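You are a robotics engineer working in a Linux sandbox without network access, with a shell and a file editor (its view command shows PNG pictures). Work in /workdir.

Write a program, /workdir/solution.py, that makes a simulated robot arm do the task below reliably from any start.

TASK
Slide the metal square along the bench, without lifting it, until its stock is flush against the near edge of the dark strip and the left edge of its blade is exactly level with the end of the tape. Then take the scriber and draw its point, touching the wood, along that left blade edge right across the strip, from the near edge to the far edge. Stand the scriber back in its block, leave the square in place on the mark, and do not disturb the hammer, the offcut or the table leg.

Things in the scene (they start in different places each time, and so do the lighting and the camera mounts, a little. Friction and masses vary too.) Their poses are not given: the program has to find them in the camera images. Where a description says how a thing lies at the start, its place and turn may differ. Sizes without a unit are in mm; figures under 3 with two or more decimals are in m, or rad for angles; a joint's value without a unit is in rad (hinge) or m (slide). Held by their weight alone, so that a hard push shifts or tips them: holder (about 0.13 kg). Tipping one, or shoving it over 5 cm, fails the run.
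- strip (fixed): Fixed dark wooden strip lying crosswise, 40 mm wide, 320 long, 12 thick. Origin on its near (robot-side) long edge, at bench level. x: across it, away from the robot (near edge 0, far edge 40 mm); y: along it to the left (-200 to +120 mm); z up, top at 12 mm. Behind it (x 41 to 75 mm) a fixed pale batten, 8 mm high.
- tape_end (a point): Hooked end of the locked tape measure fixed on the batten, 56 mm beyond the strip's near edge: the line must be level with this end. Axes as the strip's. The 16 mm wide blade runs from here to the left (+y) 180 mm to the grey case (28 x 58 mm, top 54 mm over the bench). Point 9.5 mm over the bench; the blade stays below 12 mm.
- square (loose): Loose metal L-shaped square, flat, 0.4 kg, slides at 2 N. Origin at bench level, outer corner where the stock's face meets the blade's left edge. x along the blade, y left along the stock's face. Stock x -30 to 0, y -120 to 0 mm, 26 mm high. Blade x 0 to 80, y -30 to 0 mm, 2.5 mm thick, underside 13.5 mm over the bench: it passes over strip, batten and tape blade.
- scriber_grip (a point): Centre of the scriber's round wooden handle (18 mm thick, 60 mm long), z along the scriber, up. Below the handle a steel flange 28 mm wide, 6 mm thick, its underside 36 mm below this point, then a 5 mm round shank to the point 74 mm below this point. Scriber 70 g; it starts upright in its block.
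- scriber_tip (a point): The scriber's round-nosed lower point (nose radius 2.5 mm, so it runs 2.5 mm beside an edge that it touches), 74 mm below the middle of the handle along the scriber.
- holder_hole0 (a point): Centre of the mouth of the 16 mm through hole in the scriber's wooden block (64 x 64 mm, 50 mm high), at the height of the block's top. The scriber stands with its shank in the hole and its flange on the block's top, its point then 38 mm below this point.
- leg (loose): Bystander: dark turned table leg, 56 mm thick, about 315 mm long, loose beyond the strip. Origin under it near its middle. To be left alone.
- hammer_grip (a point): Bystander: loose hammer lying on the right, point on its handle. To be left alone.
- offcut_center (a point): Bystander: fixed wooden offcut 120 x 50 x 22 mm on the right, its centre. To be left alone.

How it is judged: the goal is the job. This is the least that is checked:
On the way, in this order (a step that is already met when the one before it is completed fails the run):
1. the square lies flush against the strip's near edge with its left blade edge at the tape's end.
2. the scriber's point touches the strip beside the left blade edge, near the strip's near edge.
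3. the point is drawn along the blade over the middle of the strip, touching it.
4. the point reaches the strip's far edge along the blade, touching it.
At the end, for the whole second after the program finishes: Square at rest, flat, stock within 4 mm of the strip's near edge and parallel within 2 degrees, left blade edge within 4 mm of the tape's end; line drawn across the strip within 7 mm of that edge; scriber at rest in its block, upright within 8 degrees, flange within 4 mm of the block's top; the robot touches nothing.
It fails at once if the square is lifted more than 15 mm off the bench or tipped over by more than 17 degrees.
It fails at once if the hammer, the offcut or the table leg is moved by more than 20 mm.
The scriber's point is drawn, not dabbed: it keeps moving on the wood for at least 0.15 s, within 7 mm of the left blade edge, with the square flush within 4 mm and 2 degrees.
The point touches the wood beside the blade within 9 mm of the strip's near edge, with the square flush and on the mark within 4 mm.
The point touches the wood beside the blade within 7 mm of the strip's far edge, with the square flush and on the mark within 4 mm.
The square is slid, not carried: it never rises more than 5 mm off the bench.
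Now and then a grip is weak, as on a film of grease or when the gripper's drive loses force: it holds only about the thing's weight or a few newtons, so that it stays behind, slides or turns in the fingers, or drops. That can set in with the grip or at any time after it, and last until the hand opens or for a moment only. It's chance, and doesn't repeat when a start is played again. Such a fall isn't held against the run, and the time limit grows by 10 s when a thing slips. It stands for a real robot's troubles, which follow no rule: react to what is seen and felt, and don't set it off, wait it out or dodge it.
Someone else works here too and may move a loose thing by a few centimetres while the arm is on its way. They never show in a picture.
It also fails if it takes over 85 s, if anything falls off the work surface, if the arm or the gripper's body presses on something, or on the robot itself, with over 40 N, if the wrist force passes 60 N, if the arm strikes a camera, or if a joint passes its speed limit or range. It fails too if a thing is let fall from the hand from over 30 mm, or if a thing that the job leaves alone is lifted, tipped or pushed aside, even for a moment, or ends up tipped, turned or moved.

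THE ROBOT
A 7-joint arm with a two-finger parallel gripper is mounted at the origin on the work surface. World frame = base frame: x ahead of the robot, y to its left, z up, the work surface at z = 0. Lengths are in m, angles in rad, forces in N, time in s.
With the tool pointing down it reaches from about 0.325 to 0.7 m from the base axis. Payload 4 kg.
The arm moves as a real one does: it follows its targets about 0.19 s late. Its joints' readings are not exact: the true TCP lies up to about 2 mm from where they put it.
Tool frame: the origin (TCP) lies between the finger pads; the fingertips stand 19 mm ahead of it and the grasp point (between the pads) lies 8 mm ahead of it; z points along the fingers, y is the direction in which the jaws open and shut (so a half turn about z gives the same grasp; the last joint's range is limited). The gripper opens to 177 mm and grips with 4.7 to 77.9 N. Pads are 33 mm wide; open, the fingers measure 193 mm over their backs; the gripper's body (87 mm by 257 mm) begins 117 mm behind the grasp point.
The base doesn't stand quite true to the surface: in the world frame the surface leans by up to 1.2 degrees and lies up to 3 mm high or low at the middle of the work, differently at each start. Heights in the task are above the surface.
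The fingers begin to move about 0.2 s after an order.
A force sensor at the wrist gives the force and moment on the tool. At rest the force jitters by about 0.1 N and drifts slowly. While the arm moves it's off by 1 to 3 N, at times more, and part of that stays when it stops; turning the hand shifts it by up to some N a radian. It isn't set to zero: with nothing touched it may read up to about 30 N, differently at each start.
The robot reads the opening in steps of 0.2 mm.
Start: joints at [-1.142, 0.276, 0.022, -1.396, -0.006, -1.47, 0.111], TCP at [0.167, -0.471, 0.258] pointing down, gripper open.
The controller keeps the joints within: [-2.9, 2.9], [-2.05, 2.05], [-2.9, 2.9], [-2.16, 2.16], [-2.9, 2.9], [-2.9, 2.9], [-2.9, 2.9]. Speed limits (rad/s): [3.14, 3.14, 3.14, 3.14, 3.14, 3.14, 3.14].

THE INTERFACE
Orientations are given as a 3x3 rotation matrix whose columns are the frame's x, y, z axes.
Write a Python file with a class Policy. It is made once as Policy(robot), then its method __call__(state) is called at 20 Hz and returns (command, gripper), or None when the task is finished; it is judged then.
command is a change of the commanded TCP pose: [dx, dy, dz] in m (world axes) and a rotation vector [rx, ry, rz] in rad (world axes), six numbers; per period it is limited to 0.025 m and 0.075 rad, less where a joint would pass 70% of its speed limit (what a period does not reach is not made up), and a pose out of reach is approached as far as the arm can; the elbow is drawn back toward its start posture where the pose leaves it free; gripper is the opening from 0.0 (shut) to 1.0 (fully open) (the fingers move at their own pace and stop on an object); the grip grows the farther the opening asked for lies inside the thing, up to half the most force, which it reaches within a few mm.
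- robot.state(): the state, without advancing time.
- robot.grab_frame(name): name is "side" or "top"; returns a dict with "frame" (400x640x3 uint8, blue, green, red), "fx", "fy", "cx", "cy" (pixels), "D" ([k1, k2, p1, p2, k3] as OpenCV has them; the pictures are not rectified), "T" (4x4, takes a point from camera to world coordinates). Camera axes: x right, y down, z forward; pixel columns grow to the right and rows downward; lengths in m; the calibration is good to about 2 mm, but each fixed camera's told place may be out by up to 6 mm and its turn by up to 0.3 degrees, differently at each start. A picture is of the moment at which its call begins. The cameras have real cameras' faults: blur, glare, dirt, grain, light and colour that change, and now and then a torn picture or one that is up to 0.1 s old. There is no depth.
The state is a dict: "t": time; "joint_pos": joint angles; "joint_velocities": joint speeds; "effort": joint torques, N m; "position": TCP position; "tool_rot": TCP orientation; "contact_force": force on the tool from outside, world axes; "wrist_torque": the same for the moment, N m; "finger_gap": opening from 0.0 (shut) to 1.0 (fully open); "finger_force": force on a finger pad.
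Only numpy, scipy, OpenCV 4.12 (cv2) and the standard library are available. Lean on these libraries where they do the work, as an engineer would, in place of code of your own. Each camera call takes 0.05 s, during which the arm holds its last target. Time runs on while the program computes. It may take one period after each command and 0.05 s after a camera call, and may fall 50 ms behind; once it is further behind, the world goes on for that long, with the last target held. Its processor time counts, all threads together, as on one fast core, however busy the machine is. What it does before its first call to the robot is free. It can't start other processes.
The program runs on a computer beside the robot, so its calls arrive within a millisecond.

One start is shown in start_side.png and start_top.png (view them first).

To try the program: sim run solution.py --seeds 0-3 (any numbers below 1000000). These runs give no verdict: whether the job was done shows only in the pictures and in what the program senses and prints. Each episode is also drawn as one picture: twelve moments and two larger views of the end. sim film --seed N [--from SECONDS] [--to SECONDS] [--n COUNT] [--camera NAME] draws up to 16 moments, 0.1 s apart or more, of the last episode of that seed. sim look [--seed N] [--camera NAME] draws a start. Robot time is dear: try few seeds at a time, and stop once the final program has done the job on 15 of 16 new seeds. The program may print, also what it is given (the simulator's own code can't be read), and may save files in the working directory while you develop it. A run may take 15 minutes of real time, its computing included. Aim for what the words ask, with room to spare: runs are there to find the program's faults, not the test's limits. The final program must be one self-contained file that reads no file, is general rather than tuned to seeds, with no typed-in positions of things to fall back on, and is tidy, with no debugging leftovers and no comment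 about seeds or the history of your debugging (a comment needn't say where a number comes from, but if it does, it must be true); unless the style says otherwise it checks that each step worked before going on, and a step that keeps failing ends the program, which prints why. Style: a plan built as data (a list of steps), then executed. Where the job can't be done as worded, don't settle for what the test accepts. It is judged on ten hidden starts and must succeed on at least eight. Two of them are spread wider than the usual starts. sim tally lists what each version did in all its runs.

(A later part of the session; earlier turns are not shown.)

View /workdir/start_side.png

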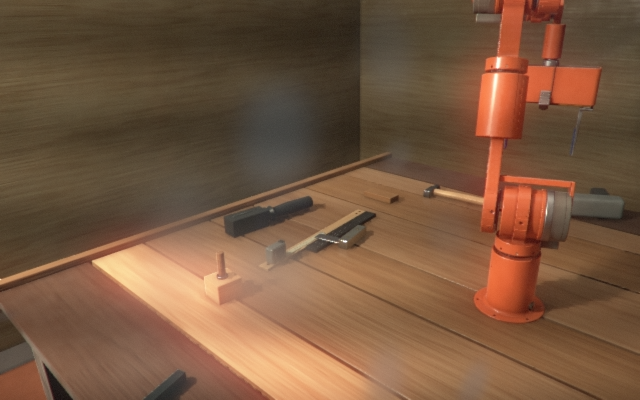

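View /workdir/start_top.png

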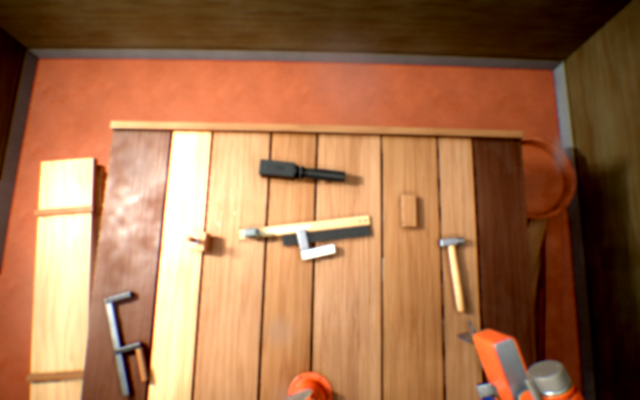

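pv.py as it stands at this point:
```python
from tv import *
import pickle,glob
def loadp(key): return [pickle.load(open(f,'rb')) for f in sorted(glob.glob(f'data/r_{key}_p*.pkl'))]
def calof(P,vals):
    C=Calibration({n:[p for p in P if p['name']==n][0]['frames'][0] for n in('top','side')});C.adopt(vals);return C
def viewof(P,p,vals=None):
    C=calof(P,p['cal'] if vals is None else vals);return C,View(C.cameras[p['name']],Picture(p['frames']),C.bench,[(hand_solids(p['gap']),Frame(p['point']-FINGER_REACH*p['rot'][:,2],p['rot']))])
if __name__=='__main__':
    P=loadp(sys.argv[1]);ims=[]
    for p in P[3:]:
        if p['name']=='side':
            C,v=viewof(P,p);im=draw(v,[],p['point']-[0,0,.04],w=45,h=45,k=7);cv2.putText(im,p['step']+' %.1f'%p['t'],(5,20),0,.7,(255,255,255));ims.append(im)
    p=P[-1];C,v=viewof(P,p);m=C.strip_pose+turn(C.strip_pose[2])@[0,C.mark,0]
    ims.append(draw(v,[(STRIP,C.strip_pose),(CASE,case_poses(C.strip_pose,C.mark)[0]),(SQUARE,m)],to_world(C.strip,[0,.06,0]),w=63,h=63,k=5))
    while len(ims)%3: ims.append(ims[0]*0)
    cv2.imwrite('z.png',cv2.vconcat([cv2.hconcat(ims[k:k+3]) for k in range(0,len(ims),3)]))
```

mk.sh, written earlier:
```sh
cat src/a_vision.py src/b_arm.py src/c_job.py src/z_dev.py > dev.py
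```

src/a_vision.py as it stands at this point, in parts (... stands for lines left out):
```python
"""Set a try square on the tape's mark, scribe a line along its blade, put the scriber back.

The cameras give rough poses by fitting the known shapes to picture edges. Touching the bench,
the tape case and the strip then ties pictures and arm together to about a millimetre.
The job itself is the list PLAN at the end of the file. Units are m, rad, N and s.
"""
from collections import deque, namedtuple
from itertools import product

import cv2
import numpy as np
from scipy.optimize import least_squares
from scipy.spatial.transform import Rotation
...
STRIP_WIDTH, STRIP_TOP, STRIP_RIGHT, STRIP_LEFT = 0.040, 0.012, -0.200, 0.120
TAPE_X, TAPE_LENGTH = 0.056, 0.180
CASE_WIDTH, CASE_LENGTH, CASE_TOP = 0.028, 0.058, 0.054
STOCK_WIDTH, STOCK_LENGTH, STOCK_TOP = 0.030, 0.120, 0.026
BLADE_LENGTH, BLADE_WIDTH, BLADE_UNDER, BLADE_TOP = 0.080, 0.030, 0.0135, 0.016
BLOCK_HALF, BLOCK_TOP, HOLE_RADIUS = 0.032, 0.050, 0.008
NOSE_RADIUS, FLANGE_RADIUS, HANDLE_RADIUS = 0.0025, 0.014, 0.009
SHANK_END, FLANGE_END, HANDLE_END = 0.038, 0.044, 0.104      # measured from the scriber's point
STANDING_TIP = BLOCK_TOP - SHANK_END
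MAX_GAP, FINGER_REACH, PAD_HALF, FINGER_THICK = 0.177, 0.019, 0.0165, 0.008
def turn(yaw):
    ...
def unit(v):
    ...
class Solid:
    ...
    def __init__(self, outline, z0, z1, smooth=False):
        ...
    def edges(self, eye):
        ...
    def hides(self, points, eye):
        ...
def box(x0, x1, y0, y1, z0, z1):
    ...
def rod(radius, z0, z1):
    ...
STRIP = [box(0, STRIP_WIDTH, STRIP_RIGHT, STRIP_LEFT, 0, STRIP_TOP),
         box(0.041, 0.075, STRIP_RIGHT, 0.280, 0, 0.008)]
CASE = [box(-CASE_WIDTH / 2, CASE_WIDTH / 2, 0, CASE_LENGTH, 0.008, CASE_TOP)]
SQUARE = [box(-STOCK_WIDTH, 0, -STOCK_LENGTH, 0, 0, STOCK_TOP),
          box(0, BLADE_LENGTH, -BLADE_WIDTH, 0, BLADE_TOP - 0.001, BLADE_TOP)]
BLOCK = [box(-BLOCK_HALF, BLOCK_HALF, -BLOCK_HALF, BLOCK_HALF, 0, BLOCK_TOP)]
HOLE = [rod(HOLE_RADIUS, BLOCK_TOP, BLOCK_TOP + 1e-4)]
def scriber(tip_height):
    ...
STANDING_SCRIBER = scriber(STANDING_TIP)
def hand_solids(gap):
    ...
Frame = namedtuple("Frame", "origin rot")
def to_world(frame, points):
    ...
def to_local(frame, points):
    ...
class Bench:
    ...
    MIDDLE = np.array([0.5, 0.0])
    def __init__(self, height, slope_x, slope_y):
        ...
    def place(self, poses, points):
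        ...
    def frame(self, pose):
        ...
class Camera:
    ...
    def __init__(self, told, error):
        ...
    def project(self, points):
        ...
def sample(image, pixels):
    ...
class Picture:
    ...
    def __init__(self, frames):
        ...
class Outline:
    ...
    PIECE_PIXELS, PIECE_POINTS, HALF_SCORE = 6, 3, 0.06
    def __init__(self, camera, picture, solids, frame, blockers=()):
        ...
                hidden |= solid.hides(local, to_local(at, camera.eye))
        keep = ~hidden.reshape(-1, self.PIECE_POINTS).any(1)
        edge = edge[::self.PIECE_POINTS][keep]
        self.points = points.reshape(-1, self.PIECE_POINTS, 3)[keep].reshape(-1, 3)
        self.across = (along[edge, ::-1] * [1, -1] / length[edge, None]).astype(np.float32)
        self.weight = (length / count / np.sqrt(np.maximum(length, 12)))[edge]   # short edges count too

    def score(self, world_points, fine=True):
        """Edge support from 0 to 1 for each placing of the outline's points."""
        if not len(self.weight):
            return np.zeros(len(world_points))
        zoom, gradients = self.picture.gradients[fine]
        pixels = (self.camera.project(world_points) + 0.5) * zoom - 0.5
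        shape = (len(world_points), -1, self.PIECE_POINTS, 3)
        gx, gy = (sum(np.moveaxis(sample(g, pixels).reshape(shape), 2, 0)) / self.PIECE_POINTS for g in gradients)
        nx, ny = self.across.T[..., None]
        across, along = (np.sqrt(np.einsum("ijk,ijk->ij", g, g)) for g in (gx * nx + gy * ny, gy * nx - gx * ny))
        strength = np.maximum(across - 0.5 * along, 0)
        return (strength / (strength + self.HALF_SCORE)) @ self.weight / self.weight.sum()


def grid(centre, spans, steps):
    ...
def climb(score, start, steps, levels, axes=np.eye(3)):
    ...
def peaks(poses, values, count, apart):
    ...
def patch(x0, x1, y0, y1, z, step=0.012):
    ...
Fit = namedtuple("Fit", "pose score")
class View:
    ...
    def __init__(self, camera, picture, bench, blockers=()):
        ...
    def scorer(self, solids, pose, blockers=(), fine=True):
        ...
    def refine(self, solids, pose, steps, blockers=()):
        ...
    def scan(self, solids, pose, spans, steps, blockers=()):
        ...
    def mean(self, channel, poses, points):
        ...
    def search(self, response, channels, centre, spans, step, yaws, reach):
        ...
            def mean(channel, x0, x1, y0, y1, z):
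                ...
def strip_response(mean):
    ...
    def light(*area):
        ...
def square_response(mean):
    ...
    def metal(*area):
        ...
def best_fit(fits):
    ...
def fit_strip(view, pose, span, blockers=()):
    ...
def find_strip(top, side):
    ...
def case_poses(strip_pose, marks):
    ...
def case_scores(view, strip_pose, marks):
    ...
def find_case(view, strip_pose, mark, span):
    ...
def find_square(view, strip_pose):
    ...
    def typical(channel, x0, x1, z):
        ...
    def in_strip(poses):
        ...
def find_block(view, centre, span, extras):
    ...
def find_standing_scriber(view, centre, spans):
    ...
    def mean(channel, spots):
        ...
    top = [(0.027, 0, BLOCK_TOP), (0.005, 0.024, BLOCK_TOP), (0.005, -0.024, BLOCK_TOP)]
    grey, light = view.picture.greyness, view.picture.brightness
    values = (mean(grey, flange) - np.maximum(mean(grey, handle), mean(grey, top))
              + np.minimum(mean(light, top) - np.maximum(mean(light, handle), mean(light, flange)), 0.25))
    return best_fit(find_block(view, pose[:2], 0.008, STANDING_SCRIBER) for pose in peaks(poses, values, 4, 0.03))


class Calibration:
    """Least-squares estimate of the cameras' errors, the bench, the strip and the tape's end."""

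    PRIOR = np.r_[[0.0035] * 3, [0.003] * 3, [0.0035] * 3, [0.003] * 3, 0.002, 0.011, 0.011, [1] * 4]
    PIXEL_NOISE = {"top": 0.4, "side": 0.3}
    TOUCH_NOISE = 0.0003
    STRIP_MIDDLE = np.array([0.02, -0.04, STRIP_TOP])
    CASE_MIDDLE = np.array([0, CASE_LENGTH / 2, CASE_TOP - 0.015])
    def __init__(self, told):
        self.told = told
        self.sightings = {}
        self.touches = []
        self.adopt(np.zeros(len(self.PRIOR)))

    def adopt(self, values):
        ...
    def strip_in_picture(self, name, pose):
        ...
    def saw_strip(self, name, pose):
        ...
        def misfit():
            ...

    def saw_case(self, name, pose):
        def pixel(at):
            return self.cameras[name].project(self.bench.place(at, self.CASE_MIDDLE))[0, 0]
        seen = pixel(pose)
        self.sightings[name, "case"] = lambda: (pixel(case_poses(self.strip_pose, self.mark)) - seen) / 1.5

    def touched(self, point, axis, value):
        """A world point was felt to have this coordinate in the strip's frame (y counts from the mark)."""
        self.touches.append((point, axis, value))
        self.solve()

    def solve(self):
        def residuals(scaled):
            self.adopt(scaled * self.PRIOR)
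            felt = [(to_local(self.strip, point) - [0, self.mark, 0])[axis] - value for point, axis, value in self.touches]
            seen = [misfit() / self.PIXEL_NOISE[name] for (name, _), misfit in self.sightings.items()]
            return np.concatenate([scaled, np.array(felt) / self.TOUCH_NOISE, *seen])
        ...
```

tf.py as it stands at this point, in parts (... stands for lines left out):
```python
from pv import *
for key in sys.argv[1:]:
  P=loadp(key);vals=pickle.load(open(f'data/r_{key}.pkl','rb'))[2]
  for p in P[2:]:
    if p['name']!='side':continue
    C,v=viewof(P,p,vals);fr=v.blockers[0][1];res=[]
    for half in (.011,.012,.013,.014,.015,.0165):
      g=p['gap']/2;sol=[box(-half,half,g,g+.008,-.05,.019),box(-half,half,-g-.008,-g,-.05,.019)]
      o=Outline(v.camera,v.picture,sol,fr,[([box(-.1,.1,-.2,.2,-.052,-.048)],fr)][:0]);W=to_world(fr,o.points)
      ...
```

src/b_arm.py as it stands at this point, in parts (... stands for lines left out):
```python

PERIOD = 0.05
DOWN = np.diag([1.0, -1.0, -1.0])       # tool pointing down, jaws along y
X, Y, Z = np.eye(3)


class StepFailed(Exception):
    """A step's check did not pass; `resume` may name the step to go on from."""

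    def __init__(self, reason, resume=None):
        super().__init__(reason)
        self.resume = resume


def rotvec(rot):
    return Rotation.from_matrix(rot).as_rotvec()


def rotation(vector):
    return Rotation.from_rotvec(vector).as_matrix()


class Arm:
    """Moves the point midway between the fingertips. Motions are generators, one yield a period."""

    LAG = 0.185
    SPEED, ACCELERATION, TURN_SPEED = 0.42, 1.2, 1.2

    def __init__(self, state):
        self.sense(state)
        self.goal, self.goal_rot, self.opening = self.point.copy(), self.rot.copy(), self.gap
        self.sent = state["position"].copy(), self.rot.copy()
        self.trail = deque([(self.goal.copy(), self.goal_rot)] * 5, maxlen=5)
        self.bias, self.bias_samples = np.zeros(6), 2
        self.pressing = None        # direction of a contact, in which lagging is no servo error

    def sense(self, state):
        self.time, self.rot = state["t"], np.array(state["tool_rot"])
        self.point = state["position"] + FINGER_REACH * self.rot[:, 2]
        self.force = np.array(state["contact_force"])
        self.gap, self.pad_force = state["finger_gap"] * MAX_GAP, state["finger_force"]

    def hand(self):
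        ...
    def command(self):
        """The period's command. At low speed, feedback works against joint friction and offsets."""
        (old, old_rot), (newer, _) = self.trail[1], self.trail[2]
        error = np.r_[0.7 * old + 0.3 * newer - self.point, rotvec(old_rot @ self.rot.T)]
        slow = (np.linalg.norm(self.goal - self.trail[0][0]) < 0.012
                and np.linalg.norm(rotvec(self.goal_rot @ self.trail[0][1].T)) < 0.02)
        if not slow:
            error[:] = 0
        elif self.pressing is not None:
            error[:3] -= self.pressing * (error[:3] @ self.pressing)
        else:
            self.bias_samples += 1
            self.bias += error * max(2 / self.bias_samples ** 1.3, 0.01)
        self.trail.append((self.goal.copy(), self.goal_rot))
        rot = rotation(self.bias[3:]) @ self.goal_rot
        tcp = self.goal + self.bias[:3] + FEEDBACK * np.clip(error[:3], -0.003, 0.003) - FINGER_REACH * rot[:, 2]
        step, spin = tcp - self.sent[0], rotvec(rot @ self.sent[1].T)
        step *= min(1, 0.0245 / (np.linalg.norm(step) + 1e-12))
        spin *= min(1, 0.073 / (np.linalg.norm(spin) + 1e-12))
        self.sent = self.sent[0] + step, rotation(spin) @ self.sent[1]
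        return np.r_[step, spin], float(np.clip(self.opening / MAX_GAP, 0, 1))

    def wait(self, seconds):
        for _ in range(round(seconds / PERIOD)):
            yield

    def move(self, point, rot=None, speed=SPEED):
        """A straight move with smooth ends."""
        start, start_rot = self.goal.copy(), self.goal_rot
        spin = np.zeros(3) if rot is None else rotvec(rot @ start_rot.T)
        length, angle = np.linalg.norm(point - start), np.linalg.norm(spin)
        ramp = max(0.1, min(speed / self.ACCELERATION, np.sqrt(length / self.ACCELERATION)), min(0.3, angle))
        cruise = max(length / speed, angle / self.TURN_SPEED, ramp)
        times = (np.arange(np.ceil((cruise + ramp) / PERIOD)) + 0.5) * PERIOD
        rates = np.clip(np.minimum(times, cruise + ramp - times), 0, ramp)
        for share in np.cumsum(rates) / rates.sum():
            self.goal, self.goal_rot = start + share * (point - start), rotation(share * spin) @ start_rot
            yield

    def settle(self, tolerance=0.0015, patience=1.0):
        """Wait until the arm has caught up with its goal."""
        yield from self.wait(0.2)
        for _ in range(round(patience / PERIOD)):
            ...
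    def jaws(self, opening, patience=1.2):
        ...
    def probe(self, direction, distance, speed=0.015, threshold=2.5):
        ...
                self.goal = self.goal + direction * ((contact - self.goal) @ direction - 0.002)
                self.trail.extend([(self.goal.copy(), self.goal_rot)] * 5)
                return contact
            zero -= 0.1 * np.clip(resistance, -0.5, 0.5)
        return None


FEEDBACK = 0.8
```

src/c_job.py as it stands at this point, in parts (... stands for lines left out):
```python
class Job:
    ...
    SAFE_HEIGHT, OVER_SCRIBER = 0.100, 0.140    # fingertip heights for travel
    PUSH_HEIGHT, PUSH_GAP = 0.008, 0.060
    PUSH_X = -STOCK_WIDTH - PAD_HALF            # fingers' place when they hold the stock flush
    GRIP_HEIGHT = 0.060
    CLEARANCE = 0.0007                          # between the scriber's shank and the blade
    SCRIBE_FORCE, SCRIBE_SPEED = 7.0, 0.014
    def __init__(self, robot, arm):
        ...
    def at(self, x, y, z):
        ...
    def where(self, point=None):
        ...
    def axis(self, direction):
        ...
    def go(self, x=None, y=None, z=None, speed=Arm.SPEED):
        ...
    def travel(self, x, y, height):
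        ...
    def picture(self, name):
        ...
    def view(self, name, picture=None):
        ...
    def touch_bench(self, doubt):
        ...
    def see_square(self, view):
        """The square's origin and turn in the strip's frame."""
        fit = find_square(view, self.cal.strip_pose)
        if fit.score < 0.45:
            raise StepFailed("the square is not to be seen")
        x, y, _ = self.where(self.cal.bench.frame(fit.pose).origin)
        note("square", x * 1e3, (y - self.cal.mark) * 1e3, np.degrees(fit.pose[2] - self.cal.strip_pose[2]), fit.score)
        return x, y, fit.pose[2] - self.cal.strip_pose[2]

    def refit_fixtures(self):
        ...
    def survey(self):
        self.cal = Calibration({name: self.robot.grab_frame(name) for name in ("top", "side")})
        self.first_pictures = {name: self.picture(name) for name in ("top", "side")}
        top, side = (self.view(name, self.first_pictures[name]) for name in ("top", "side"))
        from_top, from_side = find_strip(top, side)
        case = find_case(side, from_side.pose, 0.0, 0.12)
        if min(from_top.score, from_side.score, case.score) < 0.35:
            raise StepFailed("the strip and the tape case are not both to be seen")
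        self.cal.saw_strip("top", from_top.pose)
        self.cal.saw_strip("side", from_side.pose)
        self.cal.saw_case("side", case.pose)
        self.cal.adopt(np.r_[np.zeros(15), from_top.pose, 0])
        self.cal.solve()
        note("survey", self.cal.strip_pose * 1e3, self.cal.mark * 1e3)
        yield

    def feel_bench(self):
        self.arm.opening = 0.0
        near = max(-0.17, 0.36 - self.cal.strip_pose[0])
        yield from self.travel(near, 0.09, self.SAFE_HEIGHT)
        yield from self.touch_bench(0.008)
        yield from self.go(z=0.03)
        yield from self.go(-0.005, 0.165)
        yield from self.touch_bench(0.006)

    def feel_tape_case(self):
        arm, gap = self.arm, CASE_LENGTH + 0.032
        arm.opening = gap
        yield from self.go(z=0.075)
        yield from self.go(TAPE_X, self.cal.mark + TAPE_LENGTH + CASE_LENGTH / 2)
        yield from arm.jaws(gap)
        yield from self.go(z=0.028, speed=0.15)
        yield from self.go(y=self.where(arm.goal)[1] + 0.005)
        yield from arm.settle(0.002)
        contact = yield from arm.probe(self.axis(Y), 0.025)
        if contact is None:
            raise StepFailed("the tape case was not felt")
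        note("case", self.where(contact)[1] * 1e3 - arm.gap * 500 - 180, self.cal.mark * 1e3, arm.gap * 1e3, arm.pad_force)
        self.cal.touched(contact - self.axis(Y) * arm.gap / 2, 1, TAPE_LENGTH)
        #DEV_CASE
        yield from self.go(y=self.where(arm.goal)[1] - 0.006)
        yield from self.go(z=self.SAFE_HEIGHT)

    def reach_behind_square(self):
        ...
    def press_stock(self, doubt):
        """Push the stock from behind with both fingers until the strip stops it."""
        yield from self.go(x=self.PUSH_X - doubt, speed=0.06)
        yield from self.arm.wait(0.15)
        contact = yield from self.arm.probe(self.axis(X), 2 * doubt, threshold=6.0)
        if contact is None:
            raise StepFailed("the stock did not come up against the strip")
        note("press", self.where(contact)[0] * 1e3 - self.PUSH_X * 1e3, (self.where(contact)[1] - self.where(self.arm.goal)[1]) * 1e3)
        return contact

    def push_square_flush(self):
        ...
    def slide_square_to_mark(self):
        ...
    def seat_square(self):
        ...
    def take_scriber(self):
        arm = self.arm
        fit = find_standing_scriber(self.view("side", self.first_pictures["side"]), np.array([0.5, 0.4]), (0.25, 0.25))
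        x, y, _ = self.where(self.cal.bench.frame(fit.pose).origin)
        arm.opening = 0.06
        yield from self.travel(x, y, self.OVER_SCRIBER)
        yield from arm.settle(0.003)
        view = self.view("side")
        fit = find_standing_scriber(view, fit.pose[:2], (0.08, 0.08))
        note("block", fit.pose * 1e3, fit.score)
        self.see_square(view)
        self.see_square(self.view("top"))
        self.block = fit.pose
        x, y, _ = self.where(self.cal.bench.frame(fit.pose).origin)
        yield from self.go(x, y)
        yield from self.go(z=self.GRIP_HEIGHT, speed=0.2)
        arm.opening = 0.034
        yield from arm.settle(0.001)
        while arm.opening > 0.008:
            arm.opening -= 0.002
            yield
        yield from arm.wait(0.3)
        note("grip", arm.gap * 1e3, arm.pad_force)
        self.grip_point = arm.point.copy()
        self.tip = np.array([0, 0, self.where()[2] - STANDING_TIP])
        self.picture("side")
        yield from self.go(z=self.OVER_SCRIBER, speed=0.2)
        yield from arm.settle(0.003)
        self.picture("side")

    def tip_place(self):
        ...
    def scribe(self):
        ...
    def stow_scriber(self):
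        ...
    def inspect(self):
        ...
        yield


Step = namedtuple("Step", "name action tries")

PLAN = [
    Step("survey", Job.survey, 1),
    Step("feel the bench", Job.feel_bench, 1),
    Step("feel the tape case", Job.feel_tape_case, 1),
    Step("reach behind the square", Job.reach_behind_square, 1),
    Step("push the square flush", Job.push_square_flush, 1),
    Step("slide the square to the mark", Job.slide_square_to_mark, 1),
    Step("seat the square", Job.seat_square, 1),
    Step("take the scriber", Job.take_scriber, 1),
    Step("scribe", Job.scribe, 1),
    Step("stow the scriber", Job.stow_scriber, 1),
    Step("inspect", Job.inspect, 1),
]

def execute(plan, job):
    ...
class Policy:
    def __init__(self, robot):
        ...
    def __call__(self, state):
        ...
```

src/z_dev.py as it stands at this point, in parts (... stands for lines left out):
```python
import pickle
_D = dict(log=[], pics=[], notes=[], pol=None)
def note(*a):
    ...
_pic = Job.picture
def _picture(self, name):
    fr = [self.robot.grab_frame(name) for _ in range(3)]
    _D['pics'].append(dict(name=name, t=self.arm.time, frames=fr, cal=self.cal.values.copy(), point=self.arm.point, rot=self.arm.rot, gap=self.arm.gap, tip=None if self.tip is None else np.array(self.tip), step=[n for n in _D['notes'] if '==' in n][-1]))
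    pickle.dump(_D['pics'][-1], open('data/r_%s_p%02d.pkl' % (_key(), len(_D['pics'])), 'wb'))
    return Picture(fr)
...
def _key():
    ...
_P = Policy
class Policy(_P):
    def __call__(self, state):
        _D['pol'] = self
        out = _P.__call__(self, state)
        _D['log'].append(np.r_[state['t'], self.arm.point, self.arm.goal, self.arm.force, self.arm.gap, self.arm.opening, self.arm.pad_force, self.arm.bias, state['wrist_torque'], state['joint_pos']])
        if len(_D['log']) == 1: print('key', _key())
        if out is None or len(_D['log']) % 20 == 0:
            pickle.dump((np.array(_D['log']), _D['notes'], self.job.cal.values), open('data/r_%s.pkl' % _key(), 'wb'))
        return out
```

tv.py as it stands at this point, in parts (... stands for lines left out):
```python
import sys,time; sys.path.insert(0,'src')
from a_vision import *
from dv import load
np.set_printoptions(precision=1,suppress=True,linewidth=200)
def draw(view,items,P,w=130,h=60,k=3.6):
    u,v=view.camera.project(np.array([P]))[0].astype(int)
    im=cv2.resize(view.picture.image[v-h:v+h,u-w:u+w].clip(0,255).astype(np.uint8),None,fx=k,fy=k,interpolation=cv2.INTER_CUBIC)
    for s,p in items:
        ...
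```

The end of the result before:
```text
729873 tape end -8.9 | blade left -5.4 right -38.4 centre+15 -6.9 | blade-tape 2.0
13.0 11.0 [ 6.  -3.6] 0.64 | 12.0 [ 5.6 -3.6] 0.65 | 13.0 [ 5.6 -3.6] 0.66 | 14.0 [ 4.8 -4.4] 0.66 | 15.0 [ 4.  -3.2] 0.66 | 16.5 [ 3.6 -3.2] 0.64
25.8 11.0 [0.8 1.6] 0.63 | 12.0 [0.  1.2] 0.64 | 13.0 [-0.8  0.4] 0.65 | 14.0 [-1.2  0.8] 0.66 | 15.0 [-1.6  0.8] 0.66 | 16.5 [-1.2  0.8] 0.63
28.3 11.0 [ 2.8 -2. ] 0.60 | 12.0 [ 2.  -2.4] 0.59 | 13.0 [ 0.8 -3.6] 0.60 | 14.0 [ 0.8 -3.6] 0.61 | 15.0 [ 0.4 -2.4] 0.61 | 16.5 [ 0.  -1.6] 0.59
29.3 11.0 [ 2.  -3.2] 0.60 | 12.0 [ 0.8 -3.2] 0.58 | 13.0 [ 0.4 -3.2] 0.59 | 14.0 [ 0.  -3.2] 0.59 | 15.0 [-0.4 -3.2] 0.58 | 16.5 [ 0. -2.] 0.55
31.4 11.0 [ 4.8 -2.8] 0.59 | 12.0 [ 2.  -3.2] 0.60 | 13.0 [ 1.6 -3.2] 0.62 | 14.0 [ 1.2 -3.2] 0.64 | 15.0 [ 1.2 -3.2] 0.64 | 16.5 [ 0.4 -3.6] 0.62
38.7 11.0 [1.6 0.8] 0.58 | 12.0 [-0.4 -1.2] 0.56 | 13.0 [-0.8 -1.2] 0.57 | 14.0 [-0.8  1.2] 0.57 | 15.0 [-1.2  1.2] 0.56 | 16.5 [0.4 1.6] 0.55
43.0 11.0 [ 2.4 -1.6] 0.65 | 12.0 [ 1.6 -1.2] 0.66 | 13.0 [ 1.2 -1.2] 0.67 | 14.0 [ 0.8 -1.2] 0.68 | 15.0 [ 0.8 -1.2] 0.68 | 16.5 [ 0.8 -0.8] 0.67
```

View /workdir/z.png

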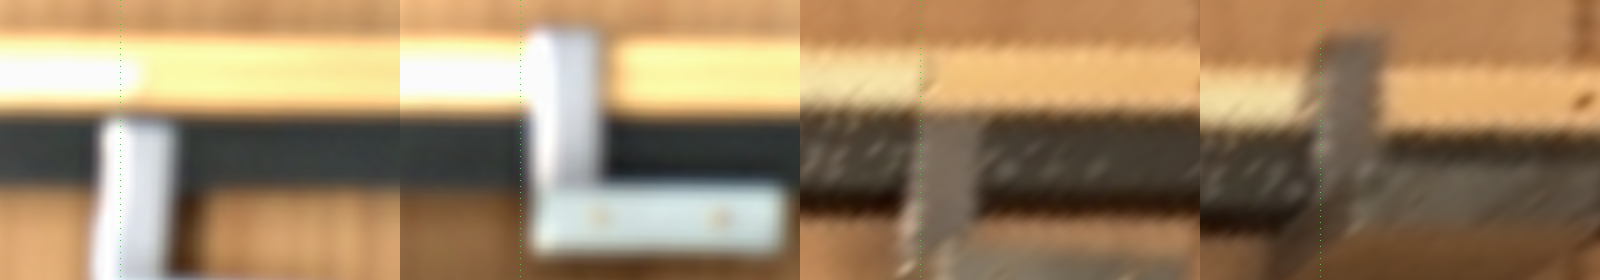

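```bash
cd /workdir; python3 - <<'E'
s=open('src/a_vision.py').read()
def rep(a,b):
    global s
    assert a in s,a
    s=s.replace(a,b)
rep('''class Calibration:''','''Hold = namedtuple("Hold", "x z tilt")
Hold.__doc__ = "A held scriber: its flange's underside from the fingertips (tool x, z), its turn about tool y."


def scriber_axis(tilt):
    """The direction from flange to point, in the tool frame."""
    return np.stack([np.sin(tilt), 0 * tilt, np.cos(tilt)], -1)


def find_hold(view, fingertips, expected):
    """Where the scriber sits between the fingers, from the shank and flange that show below them."""
    solids = [rod(NOSE_RADIUS, 0, SHANK_END), rod(FLANGE_RADIUS, -0.006, 0)]
    frame = Frame(to_world(fingertips, [expected.x, 0, expected.z]),
                  fingertips.rot @ Rotation.from_euler("y", expected.tilt).as_matrix())
    outline = Outline(view.camera, view.picture, solids, frame, view.blockers)
    px, py, pz = outline.points.T

    def score(holds, fine=True):
        x, z, tilt = holds.T[..., None]
        c, s = np.cos(tilt), np.sin(tilt)
        local = np.stack([x + c * px + s * pz, py + 0 * x, z - s * px + c * pz], -1)
        return outline.score(to_world(fingertips, local), fine, expected.tilt - tilt[:, 0])

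    near = grid(expected, (0.005, 0.003, 0.04), (0.001, 0.001, 0.02))
    wide = grid(np.add(expected, (0, 0.02, 0)), (0.016, 0.026, 0.6), (0.002, 0.002, 0.06))
    fits = []
    for holds in (near, wide):
        hold, value = climb(score, holds[score(holds).argmax()], (0.001, 0.001, 0.03), 3)
        fits.append(Fit(Hold(*hold), value))
    return fits


class Calibration:''')
rep("def score(self, world_points, fine=True):","def score(self, world_points, fine=True, turns=0.0):")
rep("        nx, ny = self.across.T[..., None]\n","""        ax, ay = self.across.T[..., None]
        c, s = (np.float32(f(np.reshape(turns, (-1, 1, 1)))) for f in (np.cos, np.sin))
        nx, ny = c * ax - s * ay, s * ax + c * ay
""")
rep("expected.tilt - tilt[:, 0])","(tilt[:, 0] - expected.tilt) * (fingertips.rot[:, 1] @ view.camera.rot[:, 2]))")
rep("- seen) / 1.5","- seen) / 2")
open('src/a_vision.py','w').write(s)
E
cat > th.py <<'E'
from pv import *
np.set_printoptions(precision=1,suppress=True,linewidth=200)
for key in sys.argv[1:]:
  P=loadp(key);vals=pickle.load(open(f'data/r_{key}.pkl','rb'))[2]
  for p in P[2:]:
    if p['name']!='side' or not .012<p['gap']<.022:continue
    C,v=viewof(P,p,vals);t=time.process_time()
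    print(key,'%.1f'%p['t'],[(np.array(f.pose)*[1e3,1e3,57.3],round(f.score,2)) for f in find_hold(v,Frame(p['point'],p['rot']),Hold(0,.010,0))],'%.2f'%(time.process_time()-t))
E
OMP_NUM_THREADS=1 python3 th.py 729873
```

```text
729873 28.3 [(array([-7. , 10. ,  7.9]), 0.65), (array([-4. , 23. ,  5.2]), 0.71)] 0.08
729873 29.3 [(array([2. , 7.5, 1.3]), 0.75), (array([2. , 7.5, 1.3]), 0.75)] 0.06
729873 31.4 [(array([ 3. , 11. , -2.7]), 0.76), (array([ 3. , 11. , -2.6]), 0.76)] 0.06
729873 38.7 [(array([ 4.5, 11.2, -0.1]), 0.72), (array([ 4.5, 11.5, -0.4]), 0.72)] 0.06
```

```bash
cd /workdir; python3 - <<'E'
s=open('src/a_vision.py').read()
def rep(a,b):
    global s
    assert a in s,a
    s=s.replace(a,b)
rep('''    fits = []
    for holds in (near, wide):
        hold, value = climb(score, holds[score(holds).argmax()], (0.001, 0.001, 0.03), 3)
        fits.append(Fit(Hold(*hold), value))
    return fits
''','''    near, wide = (Fit(*climb(score, holds[score(holds).argmax()], (0.001, 0.001, 0.03), 3)) for holds in (near, wide))
    note("hold", near.pose * [1e3, 1e3, 57.3], near.score, wide.pose * [1e3, 1e3, 57.3], wide.score)
    best = wide if wide.score > near.score + 0.07 else near
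    return Fit(Hold(*best.pose), best.score)
''')
rep("self.touches = []","self.touches = {}")
rep("def touched(self, point, axis, value):","def touched(self, what, point, axis, value):")
rep("self.touches.append((point, axis, value))","self.touches[what] = point, axis, value")
rep("[axis] - value for point, axis, value in self.touches]","[axis] - value\n                    for point, axis, value in self.touches.values()]")
open('src/a_vision.py','w').write(s)

s=open('src/b_arm.py').read()
rep('''    """A step's check did not pass; `resume` may name the step to go on from."""

    def __init__(self, reason, resume=None):
        super().__init__(reason)
        self.resume = resume
''','''    """A step's check did not pass."""
''')
rep("    LAG = 0.185\n","    LAG, FEEDBACK, BUMP_FORCE = 0.185, 0.8, 12.0\n")
rep("+ FEEDBACK *","+ self.FEEDBACK *")
rep("\n\nFEEDBACK = 0.8\n","")
rep('''    def __init__(self, state):
        self.sense(state)
''','''    def __init__(self, state):
        self.pressing = None        # direction of a lasting contact, in which lagging is no servo error
        self.force_zero = np.array(state["contact_force"])
        self.sense(state)
''')
rep("        self.pressing = None        # direction of a contact, in which lagging is no servo error\n","")
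rep('''        self.force = np.array(state["contact_force"])
        self.gap''','''        self.force = state["contact_force"] - self.force_zero
        if self.pressing is None:
            self.force_zero = self.force_zero + 0.1 * np.clip(self.force, -0.7, 0.7)
        self.gap''')
rep('''rotation(share * spin) @ start_rot
            yield
''','''rotation(share * spin) @ start_rot
            yield
            if self.force @ (start - point) > self.BUMP_FORCE * max(length, 0.001):
                self.jump(self.point + 0.005 * unit(start - point))
                yield from self.wait(0.3)
                raise StepFailed("the hand ran into something")
''')
rep('''    def wait(self''','''    def jump(self, goal):
        self.goal = goal
        self.trail.extend([(goal, self.goal_rot)] * 5)

    def wait(self''')
a=s.index("    def probe")
s=s[:a]+'''    def probe(self, direction, distance, speed=0.015, threshold=2.5, relief=0.002):
        """Creep along until something resists, then ease off; returns where that was, or None."""
        zero, start = self.force + self.force_zero, self.goal
        for tick in range(round((distance / speed + self.LAG) / PERIOD) + 1):
            self.goal = start + direction * min((tick + 1) * speed * PERIOD, distance)
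            yield
            change = self.force + self.force_zero - zero
            if -change @ direction > threshold:
                contact = self.point
                self.jump(self.goal + direction * ((contact - self.goal) @ direction - relief))
                return contact
            zero = zero + 0.1 * np.clip(change, -0.5, 0.5)
        return None
'''
open('src/b_arm.py','w').write(s)
E
cat > src/c_job.py <<'E'


# ---------------------------------------------------------------- the job

class Job:
    """The steps of the work, and what is known of the scene. Places are in the strip's frame."""

    OVER_BENCH, OVER_SCRIBER = 0.100, 0.140     # fingertip heights for travel
    PUSH_HEIGHT, PUSH_GAP = 0.008, 0.060
    PUSH_X = -STOCK_WIDTH - PAD_HALF            # the fingers' place when they hold the stock flush
    GRIP_HEIGHT = 0.060
    CLEARANCE = 0.0008                          # between the scriber's shank and the blade
    SCRIBE_FORCE, SCRIBE_SPEED = 6.0, 0.014

    def __init__(self, robot, arm):
        self.robot, self.arm = robot, arm
        self.cal = self.first_pictures = None
        self.bench_felt = self.case_felt = self.square_set = self.line_drawn = False
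        self.square_y = None        # the left blade edge
        self.square_seen = None     # the square as the side camera last saw it
        self.block = None           # the block's pose
        self.hold = None            # how the scriber sits in the fingers, while it is held
        self.grip_sound = False
        self.scriber_lost = False

    # ---- moving

    def where(self, point=None):
        """The fingertips' place, or that of a world point."""
        return to_local(self.cal.strip, self.arm.point if point is None else point)

    def where_pose(self, pose):
        return self.where(self.cal.bench.frame(pose).origin)

    def axis(self, direction):
        return self.cal.strip.rot @ direction

    def go(self, x=None, y=None, z=None, speed=Arm.SPEED):
        """Move with the tool square to the bench and the jaws along the strip; None keeps a coordinate."""
        place = [old if new is None else new for old, new in zip(self.where(self.arm.goal), (x, y, z))]
        yield from self.arm.move(to_world(self.cal.strip, place), self.cal.strip.rot @ DOWN, speed)

    def travel(self, x, y, height):
        now = self.where(self.arm.goal)[2]
        if now < height - 0.002:
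            yield from self.arm.move(self.arm.goal + self.axis(Z) * (height - now))
        yield from self.go(x, y, height)

    def feel(self, what, direction, distance, **how):
        contact = yield from self.arm.probe(self.axis(direction), distance, **how)
        if contact is None:
            raise StepFailed(f"{what} was not felt where it should be")
        return contact

    def feel_way(self, what, direction, distance, **how):
        if (yield from self.arm.probe(self.axis(direction), distance, **how)) is not None:
            raise StepFailed(f"{what} is blocked")

    def touch_bench(self, spot, doubt):
        yield from self.go(z=doubt + 0.003, speed=0.2)
        yield from self.arm.settle(0.003)
        contact = yield from self.feel("the bench", -Z, 2 * doubt + 0.005)
        note("bench", self.where(contact)[2] * 1e3)
        self.cal.touched(spot, contact, 2, 0.0)

    # ---- looking

    def picture(self, name):
        return Picture([self.robot.grab_frame(name) for _ in range(3)])

    def first_view(self, name):
        return View(self.cal.cameras[name], self.first_pictures[name], self.cal.bench)

    def look(self, name="side"):
        return View(self.cal.cameras[name], self.picture(name), self.cal.bench, [self.arm.hand()])

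    def see_square(self, view):
        """The square's origin and turn."""
        fit = find_square(view, self.cal.strip_pose)
        x, y, _ = self.where_pose(fit.pose)
        note("square", x * 1e3, (y - self.cal.mark) * 1e3, np.degrees(fit.pose[2] - self.cal.strip_pose[2]), fit.score)
        if fit.score < 0.45:
            raise StepFailed("the square is not to be seen")
        return np.array([x, y, fit.pose[2] - self.cal.strip_pose[2]])

    def check_square_unmoved(self, view):
        """Follow the square from where it was seen when it had been set."""
        blockers = [(STRIP, self.cal.strip)]
        stayed = view.refine(SQUARE, self.square_seen, (0.001, 0.001, 0.01), blockers)
        found = find_square(view, self.cal.strip_pose)
        shift = (found if found.score > stayed.score + 0.04 else stayed).pose - self.square_seen
        note("unmoved", shift * [1e3, 1e3, 57.3], stayed.score, found.score)
        if np.linalg.norm(shift[:2]) > 0.004 or abs(shift[2]) > 0.05:
            self.square_set = False
            raise StepFailed("the square has been moved")

    def refit_fixtures(self):
        for name in self.first_pictures:
            view = self.first_view(name)
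            self.cal.saw_strip(name, fit_strip(view, self.cal.strip_pose, 0.006).pose)
            case = find_case(view, self.cal.strip_pose, self.cal.mark, 0.012)
            if case.score > 0.5:
                self.cal.saw_case(name, case.pose)
        r = self.cal.solve()
        note("refit", r[19:], self.cal.values[12:] * 1e3)

    # ---- steps: finding the fixed things

    def survey(self):
        yield
        self.cal = cal = Calibration({name: self.robot.grab_frame(name) for name in ("top", "side")})
        self.first_pictures = {name: self.picture(name) for name in cal.cameras}
        from_top, from_side = find_strip(self.first_view("top"), self.first_view("side"))
        case = find_case(self.first_view("side"), from_side.pose, 0.0, 0.12)
        if min(from_top.score, from_side.score, case.score) < 0.35:
            self.cal = None
            raise StepFailed("the strip and the tape case are not both to be seen")
        cal.saw_strip("top", from_top.pose)
        cal.saw_strip("side", from_side.pose)
        cal.saw_case("side", case.pose)
        cal.solve()
        note("survey", self.cal.strip_pose * 1e3, self.cal.mark * 1e3)

    def feel_bench(self):
        self.arm.opening = 0.0
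        yield from self.travel(max(-0.17, 0.36 - self.cal.strip_pose[0]), 0.09, self.OVER_BENCH)
        yield from self.touch_bench("near", 0.009)
        yield from self.go(z=0.035)
        yield from self.go(0.0, STRIP_LEFT + 0.04)
        yield from self.touch_bench("left", 0.007)
        self.bench_felt = True

    def feel_tape_case(self):
        """Touch the case's near face for the strip's direction, and its right end for the mark."""
        arm, face, gap = self.arm, TAPE_X - CASE_WIDTH / 2 - PAD_HALF, CASE_LENGTH + 0.032
        arm.opening = 0.0
        yield from self.travel(face - 0.016, self.cal.mark + TAPE_LENGTH + 0.022, max(0.026, self.where()[2]))
        yield from self.go(z=0.026)
        yield from arm.settle(0.003)
        contact = yield from self.feel("the tape case", X, 0.034)
        note("case x", (self.where(contact)[0] - face) * 1e3)
        self.cal.touched("case face", contact, 0, face)
        yield from self.go(face - 0.006)
        arm.opening = gap
        yield from self.go(y=self.cal.mark + TAPE_LENGTH + CASE_LENGTH / 2, z=0.075)
        yield from self.go(TAPE_X)
        #DEV_CASE
        yield from arm.jaws(gap)
        yield from self.go(z=0.028, speed=0.12)
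        yield from self.go(y=self.where(arm.goal)[1] + 0.004)
        yield from arm.settle(0.002)
        contact = yield from self.feel("the end of the tape case", Y, 0.025)
        note("case y", (self.where(contact)[1] - arm.gap / 2 - 0.18 - self.cal.mark) * 1e3)
        self.cal.touched("case end", contact - self.axis(Y) * arm.gap / 2, 1, TAPE_LENGTH)
        yield from self.go(y=self.where(arm.goal)[1] - 0.006)
        self.square_seen = find_square(self.first_view("side"), self.cal.strip_pose).pose
        self.case_felt = True

    # ---- steps: setting the square

    def reach_behind_square(self):
        x, y, _ = self.where_pose(self.square_seen)
        yield from self.travel(x - 0.06, y - 0.055, max(self.OVER_BENCH, self.where()[2]))
        self.arm.opening = self.PUSH_GAP
        yield from self.arm.settle(0.003)
        x, y, yaw = self.see_square(self.look())
        back = np.array([[-STOCK_WIDTH, along, 0] for along in (-0.01, -0.055, -0.1)]) @ turn(yaw).T + [x, y, 0]
        self.square_y = back[1, 1] + 0.055
        yield from self.go(back[:, 0].min() - PAD_HALF - 0.014, back[1, 1], 0.06)
        yield from self.touch_bench("right", 0.005)
        yield from self.go(z=self.PUSH_HEIGHT)

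    def press_stock(self, doubt):
        """Push the stock from behind with both fingers until the strip stops it."""
        yield from self.go(x=self.PUSH_X - doubt - 0.002, speed=0.04)
        yield from self.arm.wait(0.15)
        contact = yield from self.feel("the strip", X, 2 * doubt + 0.004, speed=0.012, threshold=6.0)
        note("press", self.where(contact)[0] * 1e3 - self.PUSH_X * 1e3, (self.where(contact)[1] - self.where(self.arm.goal)[1]) * 1e3)
        if abs(self.where(contact)[0] - self.PUSH_X) > doubt:
            raise StepFailed("the stock did not stop flush with the strip")
        return contact

    def push_square_flush(self):
        contact = yield from self.press_stock(0.006)
        self.cal.touched("stock", contact, 0, self.PUSH_X)
        edge = to_world(self.cal.strip, [0, self.square_y, 0])
        yield from self.arm.wait(0.15)
        self.refit_fixtures()
        self.square_y = self.where(edge)[1]

    def slide_square_to_mark(self):
        """Take the stock loosely between the jaws, end to end, so that it is pushed and cannot be lifted."""
        arm, centre = self.arm, self.cal.mark - STOCK_LENGTH / 2
        yield from self.go(self.PUSH_X - 0.005, self.square_y - STOCK_LENGTH / 2)
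        yield from arm.jaws(STOCK_LENGTH + 0.030)
        yield from self.feel_way("the way past the stock's ends", X, 0.009, speed=0.02, threshold=5.0)
        yield from self.go(x=-PAD_HALF - 0.006, speed=0.1)
        arm.opening = STOCK_LENGTH + 0.004
        yield from self.go(y=centre, speed=0.06)
        yield from arm.settle(0.001)
        arm.opening = STOCK_LENGTH - 0.001
        yield from arm.wait(0.3)
        yield from arm.settle(0.0005, 0.8)
        caught = abs(arm.gap - STOCK_LENGTH) < 0.002 and arm.pad_force > 0.3
        note("caged", (self.where()[1] - centre) * 1e3, arm.gap * 1e3, arm.pad_force)
        arm.opening = STOCK_LENGTH + 0.012
        yield from arm.wait(0.2)
        self.square_y = self.where()[1] + STOCK_LENGTH / 2
        yield from arm.wait(0.15)
        if not caught or abs(self.square_y - self.cal.mark) > 0.0015:
            raise StepFailed("the stock was not felt between the fingers at the mark")

    def seat_square(self):
        yield from self.go(self.PUSH_X - 0.007, speed=0.15)
        yield from self.arm.wait(0.1)
        yield from self.arm.jaws(self.PUSH_GAP)
        yield from self.press_stock(0.0015)
        yield from self.go(x=self.PUSH_X - 0.008)

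    def check_square(self):
        yield from self.go(z=self.OVER_SCRIBER)
        yield from self.arm.settle(0.005)
        fit = find_square(self.look(), self.cal.strip_pose)
        self.square_seen = fit.pose
        x, y, _ = self.where_pose(fit.pose)
        note("square set", x * 1e3, (y - self.cal.mark) * 1e3, np.degrees(fit.pose[2] - self.cal.strip_pose[2]), fit.score)
        if np.hypot(x, y - self.cal.mark) > 0.010 or abs(fit.pose[2] - self.cal.strip_pose[2]) > 0.07:
            raise StepFailed("the square is not seen on the mark")
        self.square_set = True

    # ---- steps: the scriber

    def tip_offset(self):
        """From the fingertips to the held scriber's point, in the tool frame."""
        return np.array([self.hold.x, 0, self.hold.z]) + SHANK_END * scriber_axis(self.hold.tilt)

    def tip_place(self):
        return self.where(self.arm.point + self.arm.rot @ self.tip_offset())

    def check_held(self):
        if self.arm.gap < 2 * HANDLE_RADIUS - 0.005:
            self.hold, self.scriber_lost = None, True
            raise StepFailed("the scriber has slipped out of the fingers")

    def see_hold(self, view):
        """Compare the scriber's seat in the fingers with what it was; true if it has kept its place."""
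        self.check_held()
        fit = find_hold(view, Frame(self.arm.point, self.arm.rot), self.hold)
        change = np.abs(np.subtract(fit.pose, self.hold))
        if fit.score > 0.5 and (change > (0.008, 0.006, 0.12)).any():
            self.hold, self.grip_sound = fit.pose, False
            return False
        return True

    def check_grip(self, view):
        if not self.see_hold(view) or self.arm.pad_force < 12:
            self.grip_sound = False
            raise StepFailed("the scriber is slipping in the fingers")

    def see_standing_scriber(self, view):
        if self.block is None:
            fit = find_standing_scriber(view, np.array([0.5, 0.4]), (0.25, 0.25))
        else:
            fit = find_standing_scriber(view, self.block[:2], (0.09, 0.09))
        note("block", fit.pose * 1e3, fit.score)
        if fit.score < 0.4:
            raise StepFailed("the scriber is not to be seen in its block")
        self.block = fit.pose

    def take_scriber(self):
        arm = self.arm
        if self.block is None:
            self.see_standing_scriber(self.look())
        arm.opening = 0.06
        yield from self.travel(*self.where_pose(self.block)[:2], self.OVER_SCRIBER)
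        yield from arm.settle(0.002)
        view = self.look()
        self.check_square_unmoved(view)
        self.see_standing_scriber(view)
        yield from self.go(*self.where_pose(self.block)[:2])
        yield from self.go(z=self.GRIP_HEIGHT, speed=0.15)
        arm.opening = 0.036
        yield from arm.settle(0.001)
        first = None
        for _ in range(22):
            arm.opening = max(arm.opening - 0.002, 0.008)
            if first is None and arm.pad_force > 0: first = arm.gap
            yield
        note("grip", arm.gap * 1e3, arm.pad_force, "first", (first or 0) * 1e3)
        if abs(arm.gap - 2 * HANDLE_RADIUS) > 0.003 or arm.pad_force < 12:
            yield from arm.jaws(0.05)
            raise StepFailed("the fingers have no firm grip on the handle")
        self.hold, self.grip_sound = Hold(0.0, self.where()[2] - BLOCK_TOP, 0.0), True
        yield from self.go(z=self.OVER_SCRIBER, speed=0.15)
        yield from arm.settle(0.002)
        self.check_grip(self.look())

    def scribe(self):
        arm, length = self.arm, self.tip_offset()[2]
        line = self.square_y + NOSE_RADIUS + self.CLEARANCE
        yield from self.travel(-0.013, line + 0.012, self.OVER_SCRIBER)
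        yield from arm.settle(0.002)
        view = self.look()
        self.check_grip(view)
        self.check_square_unmoved(view)
        self.grip_sound = False         # until the line is drawn: any surprise from here on calls for a new grip

        yield from self.go(z=length + 0.016, speed=0.12)
        yield from arm.wait(0.15)
        yield from self.feel_way("the place in front of the strip", -Z, 0.011, speed=0.025)
        yield from arm.settle(0.0015)
        yield from self.feel("the strip's near edge", X, 0.02, speed=0.008, threshold=1.3)
        offset = -NOSE_RADIUS - self.tip_place()[0]         # the point's true x less the supposed one
        note("edge", offset * 1e3)
        yield from self.go(x=self.where(arm.goal)[0] - 0.002)
        yield from self.go(z=length + BLADE_TOP + 0.004)
        yield from self.go(0.001 - offset, line)
        yield from arm.settle(0.0006)
        zero = arm.force + arm.force_zero
        yield from self.feel("the strip's top", -Z, 0.012, speed=0.008, threshold=1.5, relief=-0.0005)
        landed = self.tip_place()
        note("landed", (landed + [offset, -self.square_y, 0]) * 1e3)
        try:
            if abs(landed[2] - STRIP_TOP) > 0.0025:
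                raise StepFailed("the point did not land on the strip")
            arm.pressing, arm.force_zero = self.axis(Z), zero
            yield from self.draw(line, offset, landed[2])
        except StepFailed:
            arm.pressing = None
            raise
        self.line_drawn = True
        arm.jump(arm.point + self.axis(Z) * 0.002)
        arm.pressing = None
        yield

    def draw(self, line, offset, level):
        """Draw the point along the blade under a steady load until it drops off the far edge."""
        arm, moving = self.arm, False
        for tick in range(round(6.0 / PERIOD)):
            x, y, z = self.tip_place() + [offset, 0, 0]
            load = arm.force @ self.axis(Z)
            note("  draw", np.array([x, y - self.square_y, z]) * 1e3, self.cal.strip.rot.T @ arm.force, arm.pad_force)
            if x > STRIP_WIDTH - 0.002 and load < 0.4 * self.SCRIBE_FORCE:
                note("far edge", x * 1e3)
                return
            if x > STRIP_WIDTH + 0.005 or z < level - 0.0025 or (moving and load < 0.7):
                raise StepFailed("the point did not stay on the wood from edge to edge")
            moving = moving or (tick > 4 and load > 0.8 * self.SCRIBE_FORCE)
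            arm.goal = arm.goal + self.axis([self.SCRIBE_SPEED * PERIOD * moving, 0.06 * (line - y),
                                             np.clip(3e-5 * (load - self.SCRIBE_FORCE), -0.0003, 0.0005)])
            yield
        raise StepFailed("the point did not reach the far edge")

    def stow_scriber(self):
        arm = self.arm
        yield from self.travel(*self.where_pose(self.block)[:2], self.OVER_SCRIBER + self.hold.z - 0.01)
        yield from arm.settle(0.002)
        view = self.look()
        self.see_hold(view)
        fit = find_block(view, self.block[:2], 0.06, HOLE)
        note("block", fit.pose * 1e3, fit.score)
        if fit.score < 0.35:
            raise StepFailed("the block is not to be seen")
        self.block = fit.pose
        rot = self.cal.strip.rot @ DOWN @ rotation(-self.hold.tilt * Y)

        def over_hole(height):
            return to_world(self.cal.bench.frame(self.block), [0, 0, height]) - rot @ self.tip_offset()

        yield from arm.move(over_hole(BLOCK_TOP + 0.025), rot, 0.15)
        yield from arm.move(over_hole(BLOCK_TOP + 0.006), rot, 0.08)
        yield from arm.settle(0.001)
        yield from self.feel_way("the hole", -Z, 0.013)
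        yield from self.arm.probe(-self.axis(Z), 0.024, 0.04)
        yield from self.feel("the block's top", -Z, 0.016, speed=0.012, threshold=2.0, relief=0.0005)
        note("seated", self.tip_place()[2] * 1e3)
        yield from arm.jaws(0.05)
        self.hold = None
        yield from arm.move(arm.goal + self.axis(Z) * (self.OVER_SCRIBER - self.where()[2]), speed=0.2)

    def recover_scriber(self):
        self.arm.opening = 0.06
        yield from self.travel(*self.where_pose(self.block)[:2], self.OVER_SCRIBER)
        yield from self.arm.settle(0.003)
        self.picture("top")
        self.see_standing_scriber(self.look())
        self.scriber_lost = False

    def inspect(self):
        yield from self.arm.settle(0.003)
        view = self.look()
        self.see_standing_scriber(view)
        self.check_square_unmoved(view)
        self.picture("top")


Step = namedtuple("Step", "name action needed tries")

# After a failed step the plan is gone through again from the top, leaving out what is not needed.
PLAN = [
    Step("survey", Job.survey, lambda job: job.cal is None, 4),
    Step("feel the bench", Job.feel_bench, lambda job: not job.bench_felt, 2),
    Step("feel the tape case", Job.feel_tape_case, lambda job: not job.case_felt, 2),
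    Step("put the scriber back", Job.stow_scriber, lambda job: job.hold is not None, 4),
    Step("recover the scriber", Job.recover_scriber, lambda job: job.scriber_lost, 3),
    Step("reach behind the square", Job.reach_behind_square, lambda job: not job.square_set, 3),
    Step("push the square flush", Job.push_square_flush, lambda job: not job.square_set, 3),
    Step("slide the square to the mark", Job.slide_square_to_mark, lambda job: not job.square_set, 3),
    Step("seat the square", Job.seat_square, lambda job: not job.square_set, 3),
    Step("check the square", Job.check_square, lambda job: not job.square_set, 3),
    Step("take the scriber", Job.take_scriber, lambda job: not job.line_drawn, 4),
    Step("scribe the line", Job.scribe, lambda job: not job.line_drawn, 3),
    Step("stand the scriber in its block", Job.stow_scriber, lambda job: job.hold is not None, 3),
    Step("inspect", Job.inspect, lambda job: True, 3),
]


def execute(plan, job):
    failures = Counter()
    while True:
        try:
            for step in plan:
                if step.needed(job):
                    note("==", step.name)
                    yield from step.action(job)
            print(f"done after {job.arm.time:.1f} s")
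            return
        except StepFailed as failure:
            failures[step.name] += 1
            print(f"{job.arm.time:.1f} s, {step.name}: {failure}")
            if failures[step.name] >= step.tries:
                print(f"giving up: '{step.name}' failed {step.tries} times")
                return


class Policy:
    def __init__(self, robot):
        self.arm = Arm(robot.state())
        self.job = Job(robot, self.arm)
        self.work = execute(PLAN, self.job)

    def __call__(self, state):
        self.arm.sense(state)
        for _ in self.work:
            return self.arm.command()
        return None
E
sed -i 's/from collections import deque/from collections import Counter, deque/' src/a_vision.py
sed -i "s/tip=None if self.tip is None else np.array(self.tip)/hold=None if self.hold is None else tuple(self.hold)/; s/if len(_D\['log'\]) == 1/if len(_D['log']) == 2/" src/z_dev.py
sed -i 's/^from a_vision import \*/from a_vision import *\nimport a_vision; a_vision.note=print/' tv.py
sh mk.sh; python3 - <<'E'
s=open('/workdir/dev.py').read()
s=s.replace("        #DEV_CASE\n","""        arm.opening = 0
        yield from self.go(0.07 + PAD_HALF + 0.008)
        yield from arm.jaws(0)
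        yield from self.go(z=0.026, speed=0.1)
        yield from arm.settle(0.002)
        contact = yield from self.feel("x", -X, 0.03)
        note("case far", (self.where(contact)[0] - 0.07 - PAD_HALF) * 1e3)
        yield from self.go(0.07 + PAD_HALF + 0.004)
        yield from self.go(z=0.075)
        yield from self.go(TAPE_X)
""")
open('/workdir/dev.py','w').write(s)
E
sim run dev.py --seeds 8-9
```

```text
seed 8: ran (71.13 s, 1.43 s of it while the program computed)
  peaks (forces smoothed over 0.04 s; joint_speed as a share of its limit): {'wrist_N': 17.77, 'joint_speed': 0.33}
  printed:
      0.0 == survey
      0.1 survey [535.35  76.6  117.21] -32.13
      0.1 == feel the bench
    key 539129
      4.4 bench 1.77
      6.9 bench -0.39
      6.9 == feel the tape case
      9.4 case x 3.87
     12.8 case far -0.09
     17.0 case y 6.30
     17.2 == reach behind the square
     19.2 square -43.46 -55.05 -8.21 0.65
     21.1 bench 0.77
     21.3 == push the square flush
     24.1 press -0.73 0.13
     24.2 refit [ 0.08 -0.06  0.13  0.09  0.09 -0.06  1.28  0.19  0.86 -1.08 -0.28 -0.86 -0.92  1.09  1.01 -0.84] [  1.64  -3.41  -2.14 538.25  76.77 114.29 -26.43]
     24.2 == slide the square to the mark
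     28.2 caged -0.24 119.68 26.22
     28.6 == seat the square
     30.7 press 0.02 -0.00
     30.9 == check the square
     31.8 square set -3.34 2.49 2.29 0.69
     31.8 == take the scriber
     31.8 block [481.01 435.8  236.35] 0.65
     33.9 unmoved [ 3.27  1.02 -2.72] 0.63 0.64
     33.9 block [480.81 435.51 226.03] 0.67
     36.5 grip 17.23 38.95 first 17.39
     37.4 hold [-0.5   6.14 -0.14] 0.71 [-0.5   6.14  0.  ] 0.71
     37.4 == scribe the line
     39.2 hold [0.25 8.39 1.86] 0.67 [0.25 8.39 1.72] 0.67
     39.2 unmoved [ 1.6   1.1  -1.34] 0.68 0.70
     42.8 edge 1.11
     45.2 landed [ 1.    3.24 11.07]
     48.5 far edge 40.91
     48.6 == stand the scriber in its block
     50.6 hold [1.25 9.39 0.29] 0.69 [1.25 9.14 0.43] 0.69
     50.6 block [480.95 435.44 229.37] 0.66
     54.5 seated 11.97
     55.5 == inspect
     55.8 block [481.46 435.19 273.33] 0.65
     55.8 unmoved [ 3.53  0.59 -3.06] 0.63 0.64
    55.8 s, inspect: the square has been moved
     55.8 == reach behind the square
     57.7 square -3.22 2.33 2.29 0.69
     59.8 bench -0.10
     60.0 == push the square flush
     61.5 press 0.02 -0.05
     61.7 refit [ 0.11 -0.1   0.14  0.09  0.09 -0.07  1.34  0.22  0.92 -1.13 -0.27 -0.83 -0.98  1.09  1.05 -0.89] [  1.52  -3.61  -1.55 538.24  77.05 114.45 -26.7 ]
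     61.7 == slide the square to the mark
     65.4 caged 0.00 119.68 26.19
     65.7 == seat the square
     67.8 press -0.02 0.01
     68.0 == check the square
     68.9 square set -3.97 2.75 2.86 0.69
     68.9 == inspect
     69.3 block [480.97 435.65 236.35] 0.65
     69.3 unmoved [ 2.12  1.2  -1.7 ] 0.67 0.70
    done after 69.3 s
seed 9: ran (54.78 s, 1.13 s of it while the program computed)
  peaks (forces smoothed over 0.04 s; joint_speed as a share of its limit): {'wrist_N': 17.55, 'joint_speed': 0.43}
  printed:
      0.0 == survey
      0.1 survey [ 501.18 -111.71  104.68] 24.00
      0.1 == feel the bench
    key 404475
      3.8 bench 4.22
      6.1 bench 0.89
      6.1 == feel the tape case
      8.6 case x -0.86
     11.9 case far -0.11
     14.8 case y -10.56
     14.9 == reach behind the square
     16.9 square -29.25 -62.87 1.34 0.70
     18.9 bench -1.93
     19.1 == push the square flush
     21.4 press 0.50 -0.28
     21.5 refit [ 0.23  0.16 -0.15 -0.24 -0.16  0.1   0.29 -0.32  1.53 -0.29  0.23 -0.82  0.04 -1.05  1.71  0.84] [   1.47   -9.5    -9.38  501.86 -126.89  108.59   29.8 ]
     21.5 == slide the square to the mark
     25.4 caged 0.30 119.68 26.23
     25.7 == seat the square
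     27.8 press 0.02 -0.13
     28.0 == check the square
     28.9 square set -4.77 2.05 1.53 0.69
     28.9 == take the scriber
     28.9 block [577.51 280.73 399.68] 0.68
     31.1 unmoved [ 0.14  0.19 -0.05] 0.70 0.70
     31.1 block [577.61 280.68 399.68] 0.67
     33.6 grip 17.23 38.95 first 19.11
     34.6 hold [-2.5   5.14  0.29] 0.72 [-2.5   5.14  0.43] 0.72
     34.6 == scribe the line
     36.3 hold [ 0.25  9.64 -0.43] 0.67 [ 0.25  9.64 -0.43] 0.67
     36.3 unmoved [ 0.06 -0.01 -0.07] 0.69 0.69
     40.0 edge -0.77
     42.5 landed [ 1.01  3.27 10.96]
     45.8 far edge 40.51
     45.8 == stand the scriber in its block
     47.8 hold [-0.75  7.89  1.58] 0.70 [-0.75  7.89  1.29] 0.70
     47.8 block [577.55 280.33 389.68] 0.68
     51.7 seated 11.98
     52.7 == inspect
     53.0 block [577.83 279.81 396.35] 0.64
     53.0 unmoved [ 0.25  0.09 -0.  ] 0.69 0.69
    done after 53.0 s
seed 8 drawn, picture: /workdir/pics/film_21_8.png
seed 9 drawn, picture: /workdir/pics/film_21_9.png
2 run
```

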